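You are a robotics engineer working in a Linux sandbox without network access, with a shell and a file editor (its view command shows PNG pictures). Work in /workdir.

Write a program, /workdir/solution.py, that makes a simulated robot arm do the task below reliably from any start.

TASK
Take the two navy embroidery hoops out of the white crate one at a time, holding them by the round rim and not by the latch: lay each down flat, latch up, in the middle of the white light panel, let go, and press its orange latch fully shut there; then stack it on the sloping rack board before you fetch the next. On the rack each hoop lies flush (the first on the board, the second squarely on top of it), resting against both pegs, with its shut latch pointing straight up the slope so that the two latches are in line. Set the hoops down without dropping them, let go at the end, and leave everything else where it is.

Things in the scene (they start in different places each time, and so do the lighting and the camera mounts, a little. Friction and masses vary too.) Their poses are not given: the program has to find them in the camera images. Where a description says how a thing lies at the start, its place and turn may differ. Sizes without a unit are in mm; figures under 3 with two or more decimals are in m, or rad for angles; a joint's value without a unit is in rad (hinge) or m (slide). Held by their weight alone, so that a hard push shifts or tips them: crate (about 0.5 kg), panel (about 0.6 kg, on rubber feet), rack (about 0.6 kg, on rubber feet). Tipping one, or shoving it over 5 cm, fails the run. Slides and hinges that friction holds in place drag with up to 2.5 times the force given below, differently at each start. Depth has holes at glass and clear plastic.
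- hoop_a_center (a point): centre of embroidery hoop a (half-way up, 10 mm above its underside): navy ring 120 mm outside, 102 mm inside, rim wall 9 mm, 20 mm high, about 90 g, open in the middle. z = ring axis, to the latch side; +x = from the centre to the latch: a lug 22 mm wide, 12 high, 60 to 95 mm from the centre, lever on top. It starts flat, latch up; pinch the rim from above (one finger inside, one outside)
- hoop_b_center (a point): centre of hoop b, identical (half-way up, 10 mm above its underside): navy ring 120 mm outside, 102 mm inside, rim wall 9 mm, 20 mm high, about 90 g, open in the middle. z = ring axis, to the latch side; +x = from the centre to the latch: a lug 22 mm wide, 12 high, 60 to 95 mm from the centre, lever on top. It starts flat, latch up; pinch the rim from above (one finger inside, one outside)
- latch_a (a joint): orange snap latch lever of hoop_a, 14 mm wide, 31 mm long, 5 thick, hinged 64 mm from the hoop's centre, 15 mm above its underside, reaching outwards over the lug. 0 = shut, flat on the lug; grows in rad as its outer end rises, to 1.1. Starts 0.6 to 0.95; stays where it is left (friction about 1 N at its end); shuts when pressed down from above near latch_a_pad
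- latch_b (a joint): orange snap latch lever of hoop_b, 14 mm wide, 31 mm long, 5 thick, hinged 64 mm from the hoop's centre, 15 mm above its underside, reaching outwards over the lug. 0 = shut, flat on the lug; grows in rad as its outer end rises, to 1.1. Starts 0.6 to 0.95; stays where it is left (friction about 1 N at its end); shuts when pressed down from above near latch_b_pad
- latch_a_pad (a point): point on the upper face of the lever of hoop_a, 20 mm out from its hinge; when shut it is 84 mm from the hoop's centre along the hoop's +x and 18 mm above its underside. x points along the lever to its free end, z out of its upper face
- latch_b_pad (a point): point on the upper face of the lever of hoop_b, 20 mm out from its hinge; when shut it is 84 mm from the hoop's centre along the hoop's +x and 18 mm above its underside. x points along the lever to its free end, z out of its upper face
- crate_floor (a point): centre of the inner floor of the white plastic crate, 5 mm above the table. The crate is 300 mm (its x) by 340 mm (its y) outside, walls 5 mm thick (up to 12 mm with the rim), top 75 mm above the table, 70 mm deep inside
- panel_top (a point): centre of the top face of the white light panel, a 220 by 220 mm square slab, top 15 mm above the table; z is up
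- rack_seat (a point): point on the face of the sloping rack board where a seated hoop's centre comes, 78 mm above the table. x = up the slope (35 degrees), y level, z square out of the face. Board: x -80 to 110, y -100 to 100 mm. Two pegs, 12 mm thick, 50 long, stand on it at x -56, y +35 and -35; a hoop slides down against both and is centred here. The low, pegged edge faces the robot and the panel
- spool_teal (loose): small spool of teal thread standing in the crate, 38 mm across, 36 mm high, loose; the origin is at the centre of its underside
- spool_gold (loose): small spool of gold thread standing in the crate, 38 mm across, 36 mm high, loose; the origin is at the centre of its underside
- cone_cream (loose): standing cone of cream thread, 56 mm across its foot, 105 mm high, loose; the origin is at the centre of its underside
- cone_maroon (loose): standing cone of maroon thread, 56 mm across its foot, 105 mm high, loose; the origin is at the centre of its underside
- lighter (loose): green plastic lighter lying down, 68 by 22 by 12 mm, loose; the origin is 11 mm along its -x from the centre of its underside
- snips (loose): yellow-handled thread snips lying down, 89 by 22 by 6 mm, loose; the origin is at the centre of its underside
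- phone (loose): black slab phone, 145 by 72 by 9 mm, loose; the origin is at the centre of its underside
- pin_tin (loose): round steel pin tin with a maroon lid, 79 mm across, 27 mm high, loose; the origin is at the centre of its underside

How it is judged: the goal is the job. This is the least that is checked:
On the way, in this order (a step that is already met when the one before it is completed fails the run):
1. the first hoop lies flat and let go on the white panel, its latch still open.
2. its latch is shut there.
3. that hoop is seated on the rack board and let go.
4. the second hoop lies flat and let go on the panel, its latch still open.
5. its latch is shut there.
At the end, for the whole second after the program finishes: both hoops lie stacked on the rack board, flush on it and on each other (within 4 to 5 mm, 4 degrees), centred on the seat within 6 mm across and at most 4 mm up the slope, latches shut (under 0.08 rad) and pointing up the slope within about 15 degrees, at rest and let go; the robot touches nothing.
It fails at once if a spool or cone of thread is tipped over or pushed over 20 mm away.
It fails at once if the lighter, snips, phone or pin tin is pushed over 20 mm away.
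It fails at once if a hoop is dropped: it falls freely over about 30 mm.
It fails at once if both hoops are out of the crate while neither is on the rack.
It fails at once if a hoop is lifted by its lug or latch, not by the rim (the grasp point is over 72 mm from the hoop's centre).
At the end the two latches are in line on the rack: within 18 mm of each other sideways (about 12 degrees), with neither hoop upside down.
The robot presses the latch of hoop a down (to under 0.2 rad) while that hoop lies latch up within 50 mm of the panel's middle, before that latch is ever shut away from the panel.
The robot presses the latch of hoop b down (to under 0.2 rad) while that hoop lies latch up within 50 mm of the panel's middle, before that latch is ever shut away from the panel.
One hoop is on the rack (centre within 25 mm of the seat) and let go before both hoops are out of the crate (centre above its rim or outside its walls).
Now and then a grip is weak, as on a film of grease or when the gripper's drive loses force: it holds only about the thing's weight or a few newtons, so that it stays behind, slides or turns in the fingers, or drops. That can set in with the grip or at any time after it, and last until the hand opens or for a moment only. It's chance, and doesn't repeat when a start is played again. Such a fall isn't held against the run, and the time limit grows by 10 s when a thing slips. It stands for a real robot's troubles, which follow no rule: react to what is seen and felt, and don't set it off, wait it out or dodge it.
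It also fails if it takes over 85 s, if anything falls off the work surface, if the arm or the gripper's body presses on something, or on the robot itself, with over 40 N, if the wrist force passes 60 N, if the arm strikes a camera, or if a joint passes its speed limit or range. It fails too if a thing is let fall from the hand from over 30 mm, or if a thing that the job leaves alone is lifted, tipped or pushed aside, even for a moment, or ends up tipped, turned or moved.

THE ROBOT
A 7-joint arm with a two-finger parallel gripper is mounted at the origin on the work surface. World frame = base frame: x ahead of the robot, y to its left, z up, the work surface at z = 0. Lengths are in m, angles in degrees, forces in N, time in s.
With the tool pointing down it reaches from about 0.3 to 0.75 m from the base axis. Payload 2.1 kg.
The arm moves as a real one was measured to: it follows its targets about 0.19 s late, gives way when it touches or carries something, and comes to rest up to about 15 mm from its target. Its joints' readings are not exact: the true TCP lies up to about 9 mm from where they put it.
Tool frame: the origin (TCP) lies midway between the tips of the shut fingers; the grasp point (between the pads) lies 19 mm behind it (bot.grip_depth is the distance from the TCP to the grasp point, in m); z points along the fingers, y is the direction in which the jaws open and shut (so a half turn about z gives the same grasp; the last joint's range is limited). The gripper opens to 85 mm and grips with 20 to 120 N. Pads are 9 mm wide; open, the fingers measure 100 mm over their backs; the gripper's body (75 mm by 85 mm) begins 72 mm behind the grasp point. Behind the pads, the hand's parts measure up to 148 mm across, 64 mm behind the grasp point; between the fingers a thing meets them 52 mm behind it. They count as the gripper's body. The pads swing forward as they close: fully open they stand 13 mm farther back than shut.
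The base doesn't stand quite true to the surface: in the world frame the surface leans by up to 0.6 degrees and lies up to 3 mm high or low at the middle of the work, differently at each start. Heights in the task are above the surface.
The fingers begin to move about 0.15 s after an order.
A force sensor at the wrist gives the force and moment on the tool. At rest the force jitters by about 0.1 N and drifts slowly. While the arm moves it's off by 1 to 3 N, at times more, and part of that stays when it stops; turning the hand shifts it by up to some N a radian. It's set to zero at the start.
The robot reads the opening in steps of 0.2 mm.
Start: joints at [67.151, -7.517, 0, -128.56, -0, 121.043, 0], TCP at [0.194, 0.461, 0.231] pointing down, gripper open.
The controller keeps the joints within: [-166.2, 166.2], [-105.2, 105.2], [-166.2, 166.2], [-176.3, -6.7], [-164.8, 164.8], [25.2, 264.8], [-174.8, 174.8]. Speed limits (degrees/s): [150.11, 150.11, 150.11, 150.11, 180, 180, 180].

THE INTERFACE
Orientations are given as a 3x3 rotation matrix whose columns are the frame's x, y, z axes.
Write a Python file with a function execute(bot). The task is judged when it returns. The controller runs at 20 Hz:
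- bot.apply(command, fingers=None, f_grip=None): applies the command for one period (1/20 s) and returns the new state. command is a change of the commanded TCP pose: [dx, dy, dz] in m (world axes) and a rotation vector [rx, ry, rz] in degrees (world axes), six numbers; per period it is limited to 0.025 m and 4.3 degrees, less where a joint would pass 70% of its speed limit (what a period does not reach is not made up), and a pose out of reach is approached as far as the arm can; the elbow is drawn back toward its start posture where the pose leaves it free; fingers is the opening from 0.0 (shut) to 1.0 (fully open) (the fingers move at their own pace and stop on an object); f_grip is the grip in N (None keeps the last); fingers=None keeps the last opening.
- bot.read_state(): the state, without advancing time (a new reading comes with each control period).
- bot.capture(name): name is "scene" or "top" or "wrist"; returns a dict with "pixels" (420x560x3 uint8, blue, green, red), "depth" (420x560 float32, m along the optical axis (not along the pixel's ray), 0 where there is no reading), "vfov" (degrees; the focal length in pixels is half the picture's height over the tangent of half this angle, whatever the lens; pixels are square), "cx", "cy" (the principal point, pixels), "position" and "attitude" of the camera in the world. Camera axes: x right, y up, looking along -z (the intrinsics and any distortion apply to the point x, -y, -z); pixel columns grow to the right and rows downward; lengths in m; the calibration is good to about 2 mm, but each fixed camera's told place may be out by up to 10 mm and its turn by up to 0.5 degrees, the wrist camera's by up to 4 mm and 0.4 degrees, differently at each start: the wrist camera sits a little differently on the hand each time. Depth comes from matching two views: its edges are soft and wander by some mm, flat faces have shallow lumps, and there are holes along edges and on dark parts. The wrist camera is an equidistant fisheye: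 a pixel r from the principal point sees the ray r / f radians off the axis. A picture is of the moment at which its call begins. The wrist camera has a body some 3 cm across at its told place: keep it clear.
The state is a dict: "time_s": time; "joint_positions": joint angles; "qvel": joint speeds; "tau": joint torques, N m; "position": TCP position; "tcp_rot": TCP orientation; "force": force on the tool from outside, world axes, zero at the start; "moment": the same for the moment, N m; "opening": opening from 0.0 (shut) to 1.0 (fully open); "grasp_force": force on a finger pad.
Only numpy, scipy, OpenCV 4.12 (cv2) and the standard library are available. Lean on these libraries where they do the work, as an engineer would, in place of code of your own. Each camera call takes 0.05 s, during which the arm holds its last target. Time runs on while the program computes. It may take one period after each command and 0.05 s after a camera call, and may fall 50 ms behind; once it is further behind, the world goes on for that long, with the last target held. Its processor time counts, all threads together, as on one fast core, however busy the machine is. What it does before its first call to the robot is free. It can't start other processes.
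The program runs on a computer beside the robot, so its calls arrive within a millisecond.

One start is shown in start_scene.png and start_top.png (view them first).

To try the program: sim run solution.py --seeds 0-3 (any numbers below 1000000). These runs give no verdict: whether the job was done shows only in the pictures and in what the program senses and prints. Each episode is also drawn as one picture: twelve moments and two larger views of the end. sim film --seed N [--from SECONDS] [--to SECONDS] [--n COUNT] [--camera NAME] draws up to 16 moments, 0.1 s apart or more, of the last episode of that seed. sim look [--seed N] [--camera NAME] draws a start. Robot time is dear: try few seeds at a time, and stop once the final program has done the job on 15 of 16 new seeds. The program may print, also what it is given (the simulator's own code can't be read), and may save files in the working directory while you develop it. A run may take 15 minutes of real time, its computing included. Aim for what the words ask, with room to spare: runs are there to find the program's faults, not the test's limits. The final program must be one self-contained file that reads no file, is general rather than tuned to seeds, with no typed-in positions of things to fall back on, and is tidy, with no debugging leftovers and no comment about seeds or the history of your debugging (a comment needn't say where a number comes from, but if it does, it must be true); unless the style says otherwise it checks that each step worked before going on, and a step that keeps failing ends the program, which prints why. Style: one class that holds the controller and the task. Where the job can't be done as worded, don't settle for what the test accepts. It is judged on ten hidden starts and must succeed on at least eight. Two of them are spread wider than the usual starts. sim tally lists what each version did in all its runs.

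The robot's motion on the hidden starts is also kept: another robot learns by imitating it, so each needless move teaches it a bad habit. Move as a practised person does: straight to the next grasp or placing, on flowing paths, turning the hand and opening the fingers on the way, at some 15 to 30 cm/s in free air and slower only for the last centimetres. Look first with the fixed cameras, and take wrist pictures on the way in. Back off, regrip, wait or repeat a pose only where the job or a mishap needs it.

```bash
cd /workdir; ls -la; sim --help; nproc; python3 -c "import scipy,cv2,numpy;print(scipy.__version__,numpy.__version__)"; python3 -c "import matplotlib"
```

View /workdir/start_scene.png

View /workdir/start_top.png

```text
total 664
drwxr-xr-x  3 agent agent   4096 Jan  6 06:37 .
drwxr-xr-x 23 root  root    4096 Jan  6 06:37 ..
drwxr-xr-x  2 agent agent   4096 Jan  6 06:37 pics
-rw-r--r--  1 agent agent 342800 Jan  1  1970 start_scene.png
-rw-r--r--  1 agent agent 321018 Jan  1  1970 start_top.png
usage: sim [-h] {run,look,film,tally} ...

positional arguments:
  {run,look,film,tally}

options:
  -h, --help            show this help message and exit
4
1.16.1 2.3.5
Traceback (most recent call last):
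  File "<string>", line 1, in <module>
    import matplotlib
ModuleNotFoundError: No module named 'matplotlib'
```

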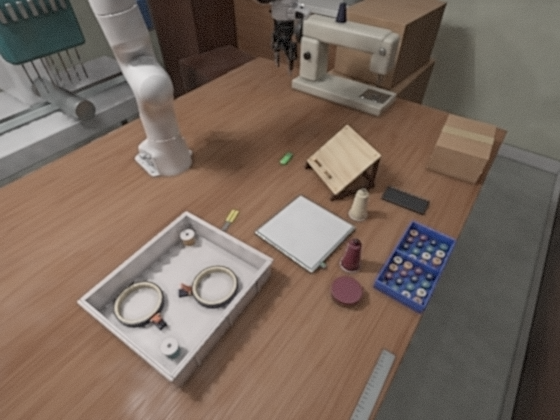

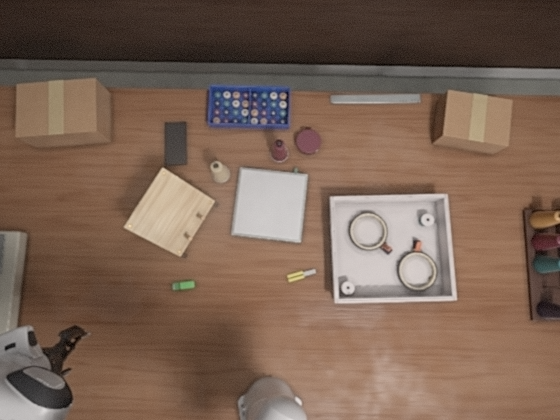

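```bash
cd /workdir; for c in run look film tally; do sim $c --help; done; ls pics; sim tally
```

```text
usage: sim run [-h] [--seeds SEEDS] [--film] program

positional arguments:
  program

options:
  -h, --help     show this help message and exit
  --seeds SEEDS
  --film
usage: sim look [-h] [--seed SEED] [--camera CAMERA]

options:
  -h, --help       show this help message and exit
  --seed SEED
  --camera CAMERA
usage: sim film [-h] [--seed SEED] [--from START] [--to STOP] [--n N]
                [--camera CAMERA]

options:
  -h, --help       show this help message and exit
  --seed SEED
  --from START
  --to STOP
  --n N
  --camera CAMERA
usage: sim tally [-h] [program]

positional arguments:
  program

options:
  -h, --help  show this help message and exit
no runs yet
```

```bash
cd /workdir; mkdir -p data; cat > grab.py <<'E'
import pickle, os, glob
def execute(bot):
    s=bot.read_state()
    d={n:bot.capture(n) for n in ("top","scene","wrist")}
    d['top2']=bot.capture('top')
    d['state']=s
    k=len(glob.glob('/workdir/data/g*.pkl'))
    import hashlib
    h=hashlib.md5(d['top']['position'].tobytes() if hasattr(d['top']['position'],'tobytes') else str(d['top']['position']).encode()).hexdigest()[:6]
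    pickle.dump(d,open(f'/workdir/data/g_{h}.pkl','wb'))
    print(h, bot.grip_depth, s)
    for n in ("top","scene","wrist"):
        print(n,{k:v for k,v in d[n].items() if k not in('pixels','depth')})
E
time sim run grab.py --seeds 0-1; ls data pics
```

```text
seed 0: ran (1.5 s)
  peaks (forces smoothed over 0.04 s; joint_speed as a share of its limit): {'wrist_N': 0.08, 'joint_speed': 0.0}
  printed:
    d8777f 0.0187 {'time_s': 0.0, 'joint_positions': array([ 6.71504193e+01, -7.38714871e+00,  4.18945291e-04, -1.28563861e+02,
            1.15424739e-05,  1.21038390e+02,  4.14105193e-04]), 'qvel': array([-0.15202431, -0.08847328, -0.13173097, -0.01788331,  0.05657197,
            0.26703005,  0.03200739]), 'tau': array([ -0.09389171, -26.75799104,  -0.20920082,  23.32161497,
             0.6733547 ,   2.43603564,   0.07367192]), 'position': array([0.1940425 , 0.46050218, 0.23014298]), 'tcp_rot': array([[ 3.88312117e-01,  9.21527440e-01, -9.36734707e-04],
           [ 9.21524754e-01, -3.88313246e-01, -2.22503856e-03],
           [-2.41418058e-03,  7.85213108e-07, -9.99997086e-01]]), 'force': array([0., 0., 0.]), 'moment': array([-0.00397239, -0.00256949, -0.0059751 ]), 'grasp_force': 0.0, 'opening': 1.0004683840749415}
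    top {'vfov': 57.62139230350026, 'cx': 278.0099289441245, 'cy': 209.7372246989738, 'position': array([ 0.40039489, -0.03556277,  1.20920839]), 'attitude': array([[-0.01016735,  0.99021462, -0.13918201],
           [-0.99994039, -0.01062215, -0.00252526],
           [-0.00397896,  0.13914804,  0.9902636 ]])}
    scene {'vfov': 64.57305472523076, 'cx': 282.2913242214124, 'cy': 210.5729766654715, 'position': array([ 0.89792348, -0.55458579,  0.81311401]), 'attitude': array([[ 0.83235724, -0.41969074,  0.36199601],
           [ 0.55422932,  0.62632104, -0.54822605],
           [ 0.00335968,  0.65694873,  0.75392777]])}
    wrist {'vfov': 65.70646984690485, 'cx': 282.51383689848114, 'cy': 205.205900946911, 'position': array([0.15972266, 0.38684073, 0.4014624 ]), 'attitude': array([[-0.92165802, -0.37247244, -0.10867737],
           [ 0.38800148, -0.8839262 , -0.26101594],
           [ 0.00115847, -0.28273441,  0.95919753]])}
seed 1: ran (1.5 s)
  peaks (forces smoothed over 0.04 s; joint_speed as a share of its limit): {'wrist_N': 0.03, 'joint_speed': 0.0}
  printed:
    4d0b15 0.0187 {'time_s': 0.0, 'joint_positions': array([ 6.71506969e+01, -7.38548199e+00,  4.96106085e-05, -1.28563808e+02,
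            7.38957874e-05,  1.21039296e+02, -1.11205909e-04]), 'qvel': array([-0.13247172, -0.02545453,  0.15082948,  0.1140274 ,  0.07934709,
            0.12838903,  0.07921798]), 'tau': array([ -0.23124827, -26.48991638,  -0.35313389,  23.43320233,
             0.70504927,   2.4682085 ,   0.07280232]), 'position': array([0.19404375, 0.46050396, 0.23013024]), 'tcp_rot': array([[ 3.88305597e-01,  9.21530180e-01, -9.43157156e-04],
           [ 9.21527468e-01, -3.88306743e-01, -2.23573492e-03],
           [-2.42653148e-03, -9.96844355e-07, -9.99997056e-01]]), 'force': array([0., 0., 0.]), 'moment': array([ 0.00589629, -0.01349043,  0.00399128]), 'grasp_force': 0.0, 'opening': 1.0004683840749415}
    top {'vfov': 57.62139230350026, 'cx': 278.0099289441245, 'cy': 209.7372246989738, 'position': array([ 0.38788059, -0.01607818,  1.22570846]), 'attitude': array([[-0.01988574,  0.98989966, -0.14036819],
           [-0.99978636, -0.02048021, -0.00279162],
           [-0.00563819,  0.14028269,  0.99009544]])}
    scene {'vfov': 64.57305472523076, 'cx': 282.2913242214124, 'cy': 210.5729766654715, 'position': array([ 0.90867242, -0.56987643,  0.76847658]), 'attitude': array([[ 0.83997295, -0.39445025,  0.37263179],
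           [ 0.54262759,  0.60950636, -0.5779769 ],
           [ 0.00086169,  0.68768525,  0.72600844]])}
    wrist {'vfov': 65.70646984690485, 'cx': 282.51383689848114, 'cy': 205.205900946911, 'position': array([0.15972493, 0.38684355, 0.4014526 ]), 'attitude': array([[-0.92165806, -0.37247413, -0.10867126],
           [ 0.38800139, -0.88393038, -0.26100192],
           [ 0.00115863, -0.28271912,  0.95920204]])}
2 run
data:
g_4d0b15.pkl
g_d8777f.pkl

pics:

real	0m4.053s
user	0m0.015s
sys	0m0.011s
```

```bash
cd /workdir; sim run grab.py --seeds 2-15 | grep -A2 '^seed' | grep -E 'seed|0.0187' | cut -c1-20; ls -tr data
cat > view.py <<'E'
import pickle,glob,os,cv2,numpy as np
fs=sorted(glob.glob('data/g_*.pkl'),key=os.path.getmtime)
for i,f in enumerate(fs): os.rename(f,f'data/s{i}.pkl')
D=[pickle.load(open(f'data/s{i}.pkl','rb')) for i in range(16)]
cv2.imwrite('m_top.png',np.vstack([np.hstack([D[r*4+c]['top']['pixels'] for c in range(4)]) for r in range(4)]))
cv2.imwrite('m_scene.png',np.vstack([np.hstack([D[r*4+c]['scene']['pixels'] for c in range(4)]) for r in range(4)]))
E
python3 view.py
```

View /workdir/m_top.png

View /workdir/m_scene.png

```text
seed 2: ran (1.5 s)
seed 3: ran (1.5 s)
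seed 4: ran (1.5 s)
seed 5: ran (1.5 s)
seed 6: ran (1.5 s)
seed 7: ran (1.5 s)
seed 8: ran (1.5 s)
seed 9: ran (1.5 s)
seed 10: ran (1.5 s)
seed 11: ran (1.5 s)
seed 12: ran (1.5 s)
seed 13: ran (1.5 s)
seed 14: ran (1.5 s)
seed 15: ran (1.5 s)
g_d8777f.pkl
g_4d0b15.pkl
g_d8cfe6.pkl
g_0ad4a8.pkl
g_85e24e.pkl
g_422642.pkl
g_642be9.pkl
g_b2a472.pkl
g_ab105a.pkl
g_b37b61.pkl
g_341046.pkl
g_3786d3.pkl
g_1246ff.pkl
g_628583.pkl
g_5f2da0.pkl
g_80a08e.pkl
```

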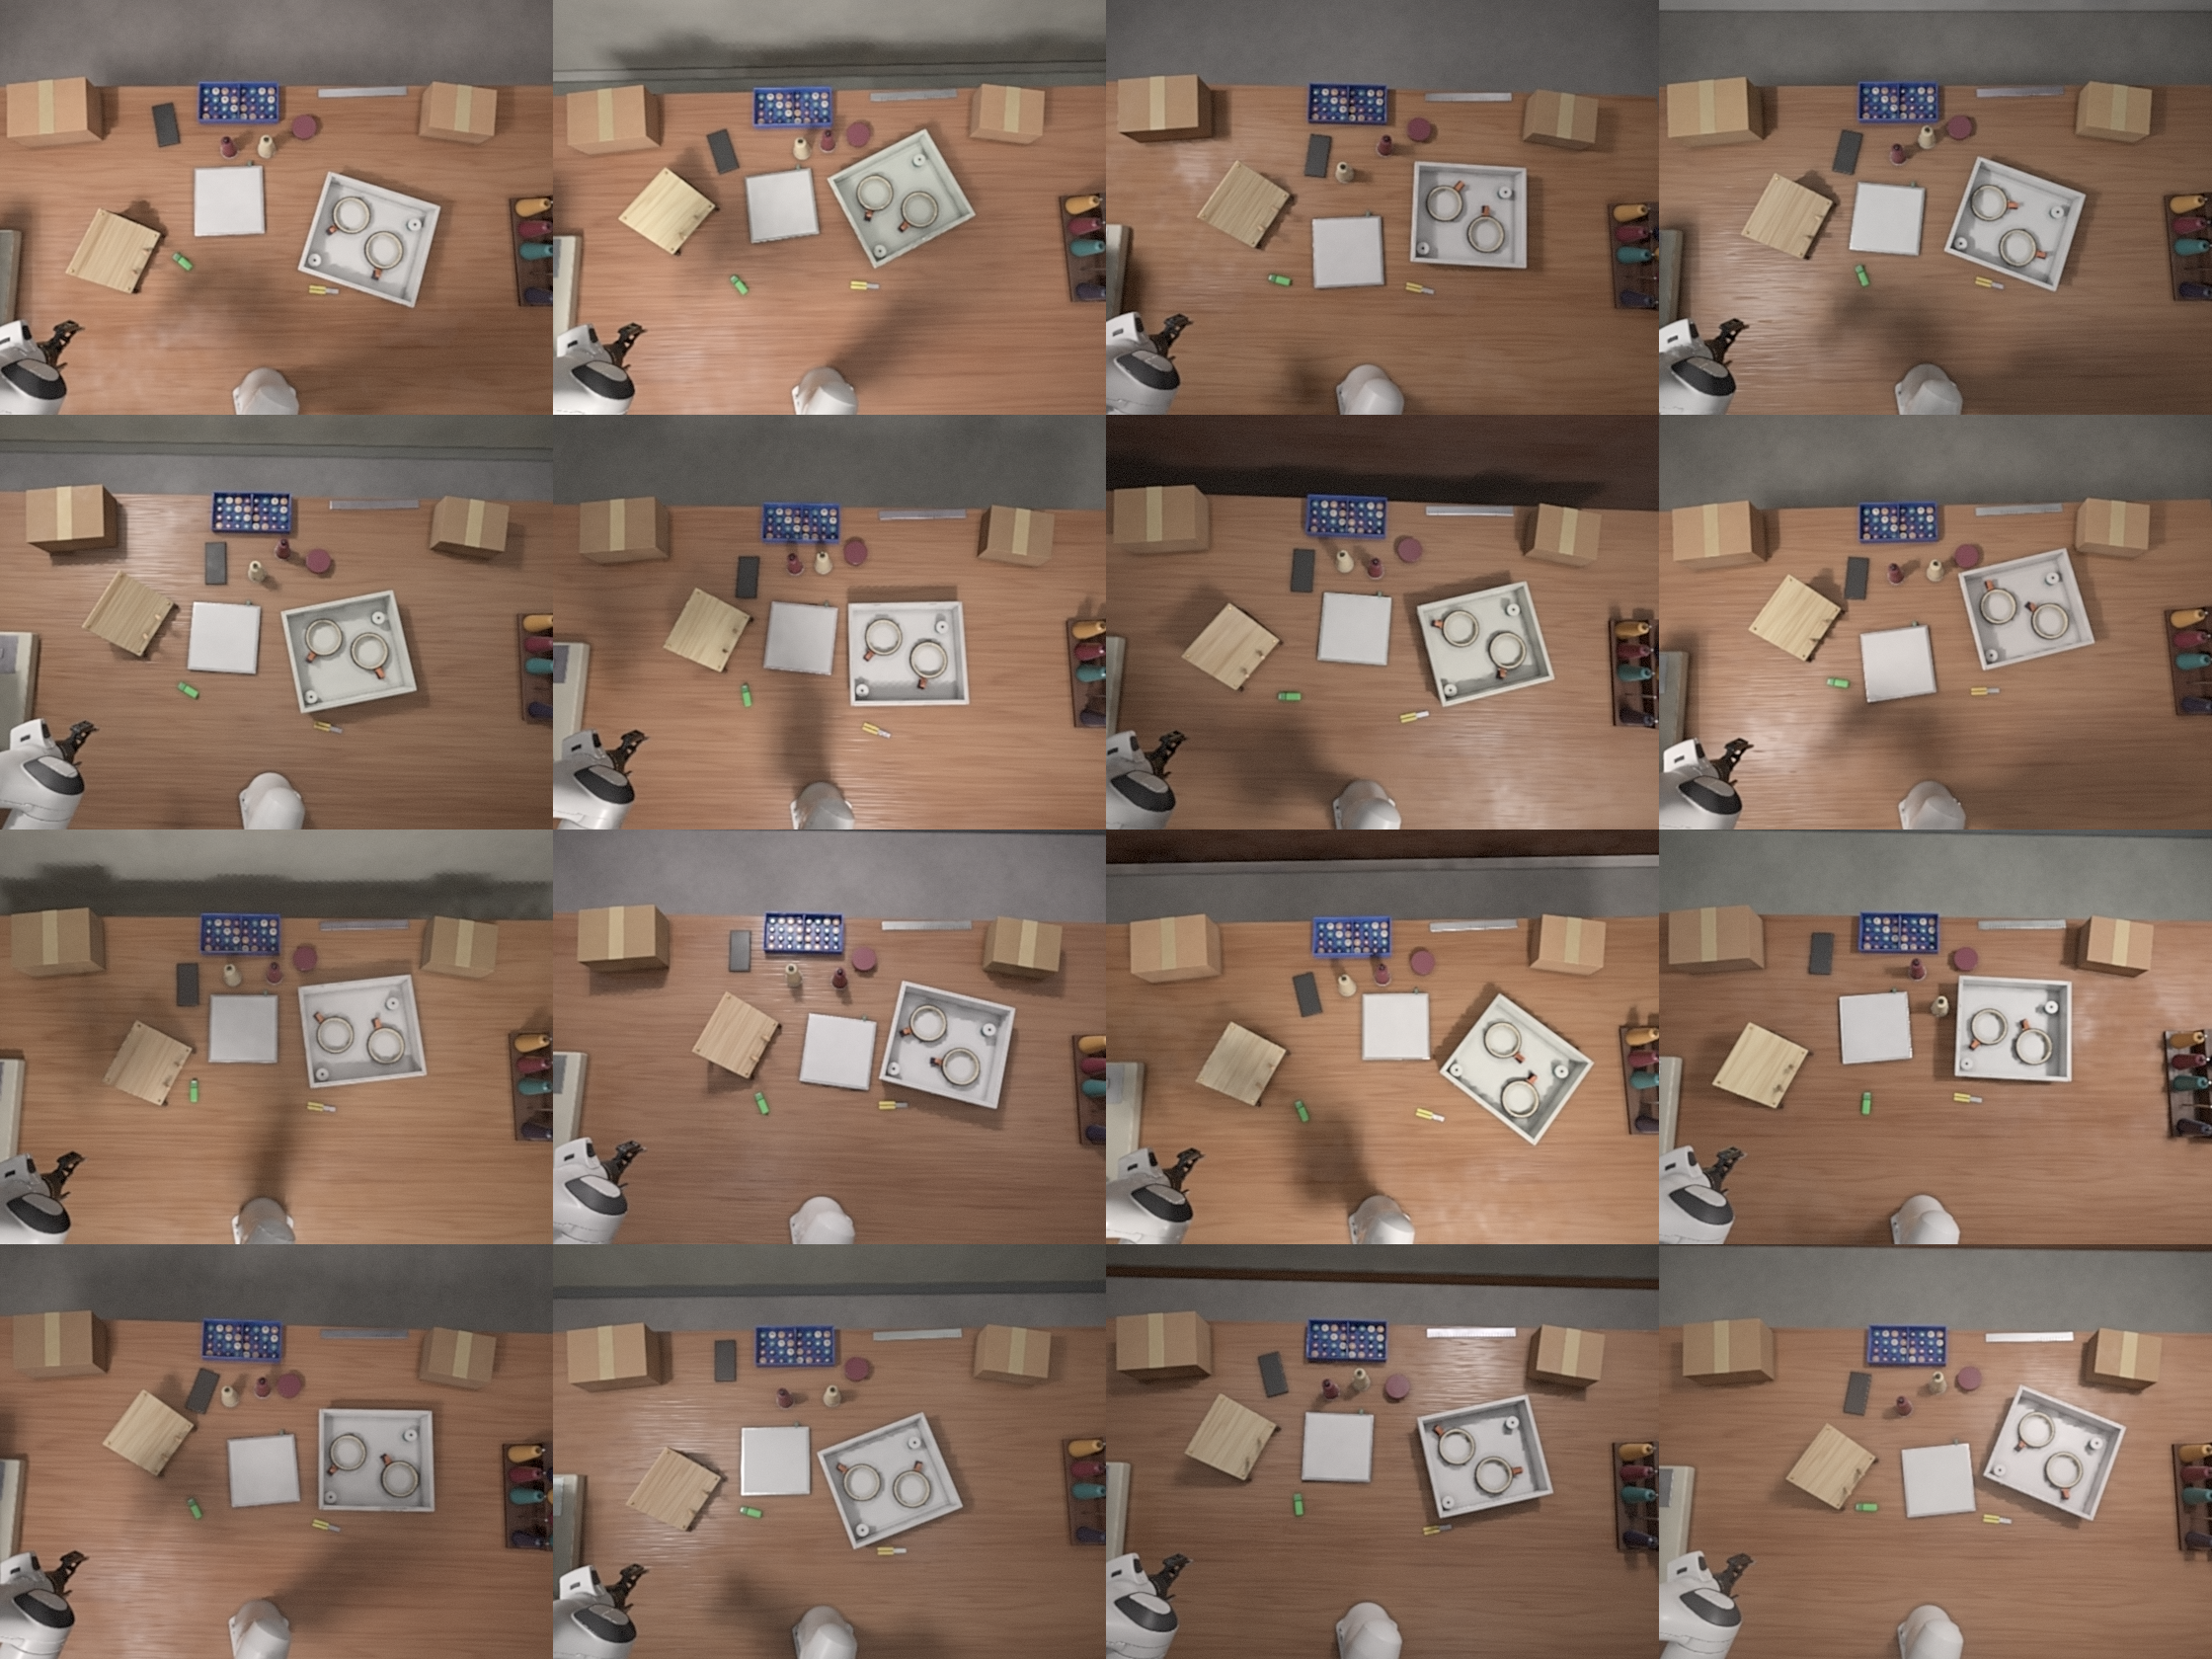

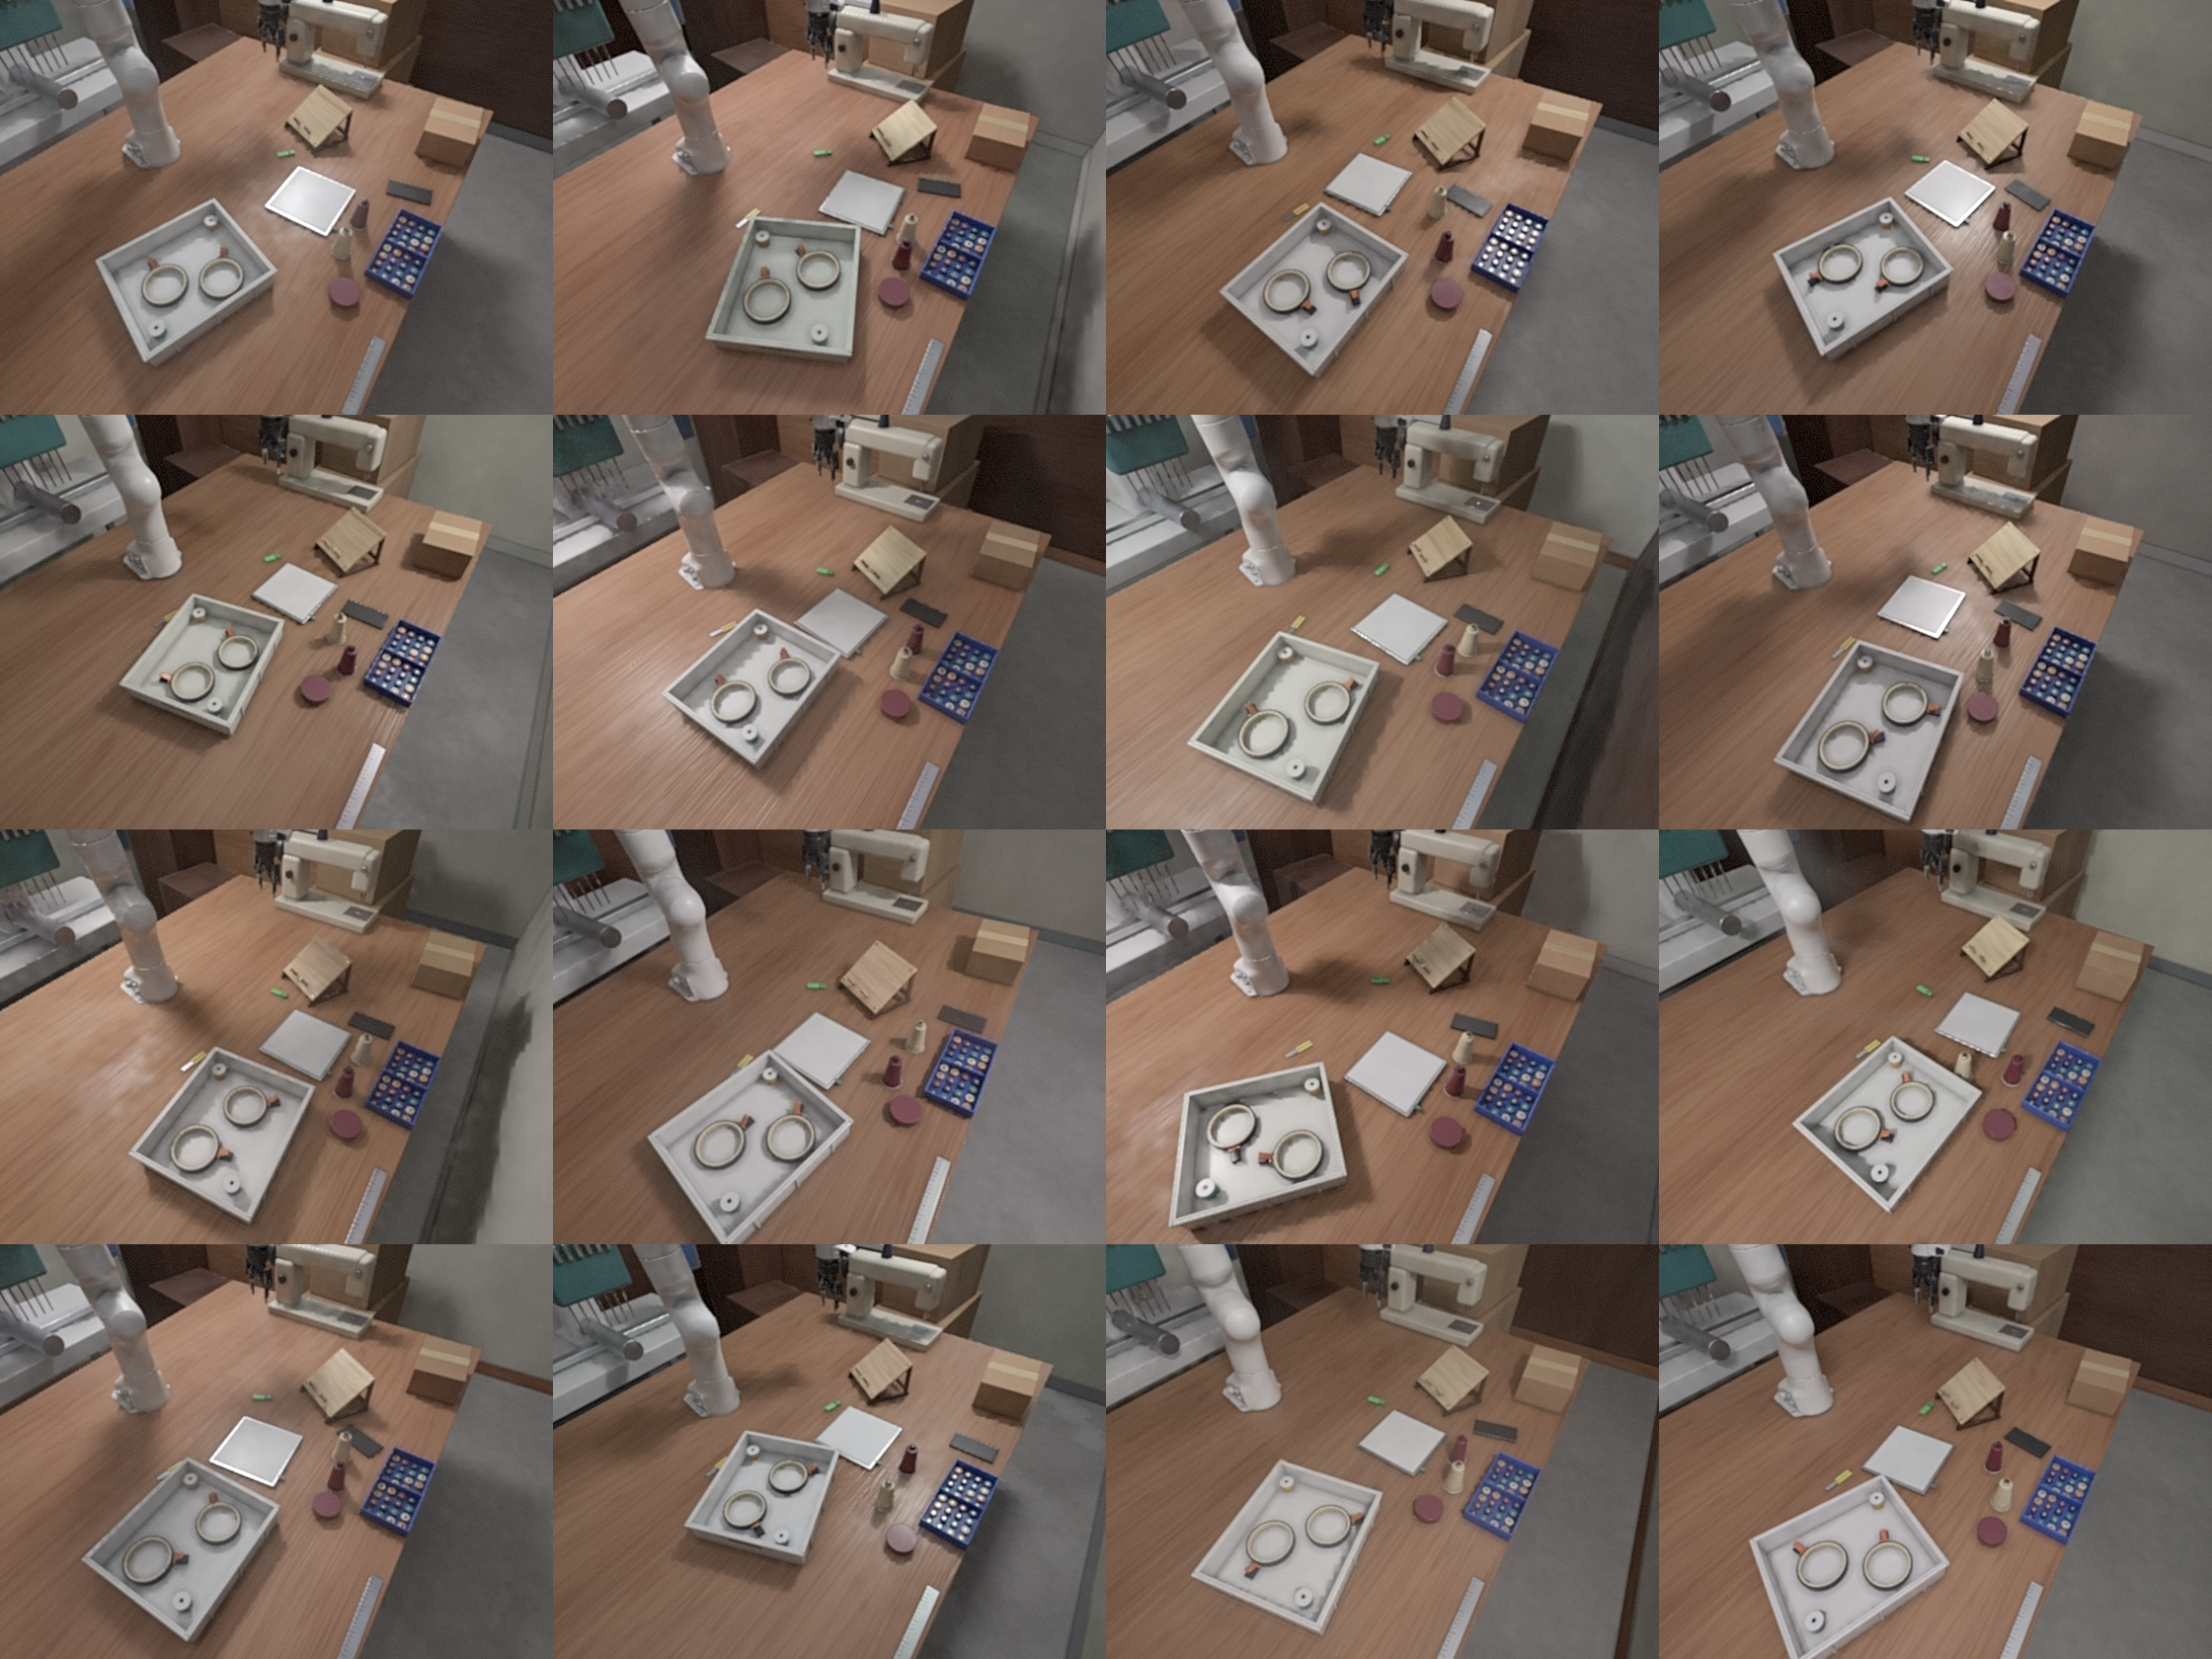

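```bash
cd /workdir; cat > util.py <<'E'
import pickle,cv2,numpy as np
def rays(c,fish=False):
    h,w=c['depth'].shape
    f=h/2/np.tan(np.radians(c['vfov'])/2)
    u,v=np.meshgrid(np.arange(w),np.arange(h))
    x=(u-c['cx'])/f;y=(v-c['cy'])/f
    if fish:
        r=np.hypot(x,y);k=np.tan(r)/np.maximum(r,1e-9);x=x*k;y=y*k
    return np.stack([x,-y,-np.ones_like(x)],-1)
def cloud(c,fish=False):
    return (rays(c,fish)*c['depth'][...,None])@np.asarray(c['attitude']).T+c['position']
def hm(c,fish=False,lo=-0.01,hi=0.15):
    P=cloud(c,fish)
    im=cv2.applyColorMap(np.clip((P[...,2]-lo)/(hi-lo)*255,0,255).astype(np.uint8),cv2.COLORMAP_TURBO)
    im[c['depth']==0]=0
    return im
E
python3 -c "
from util import *
d=pickle.load(open('data/s0.pkl','rb'))
z=lambda im,k:cv2.resize(im,None,fx=k,fy=k,interpolation=cv2.INTER_CUBIC)
c=d['top']
cv2.imwrite('a.png',np.vstack([z(c['pixels'][130:320,50:460],4),z(hm(c)[130:320,50:460],4)]))
c=d['scene'];w=d['wrist']
cv2.imwrite('b.png',np.vstack([z(np.hstack([c['pixels'],hm(c)]),1.6),z(np.hstack([w['pixels'],hm(w,True)]),1.6)]))
"
```

View /workdir/a.png

View /workdir/b.png

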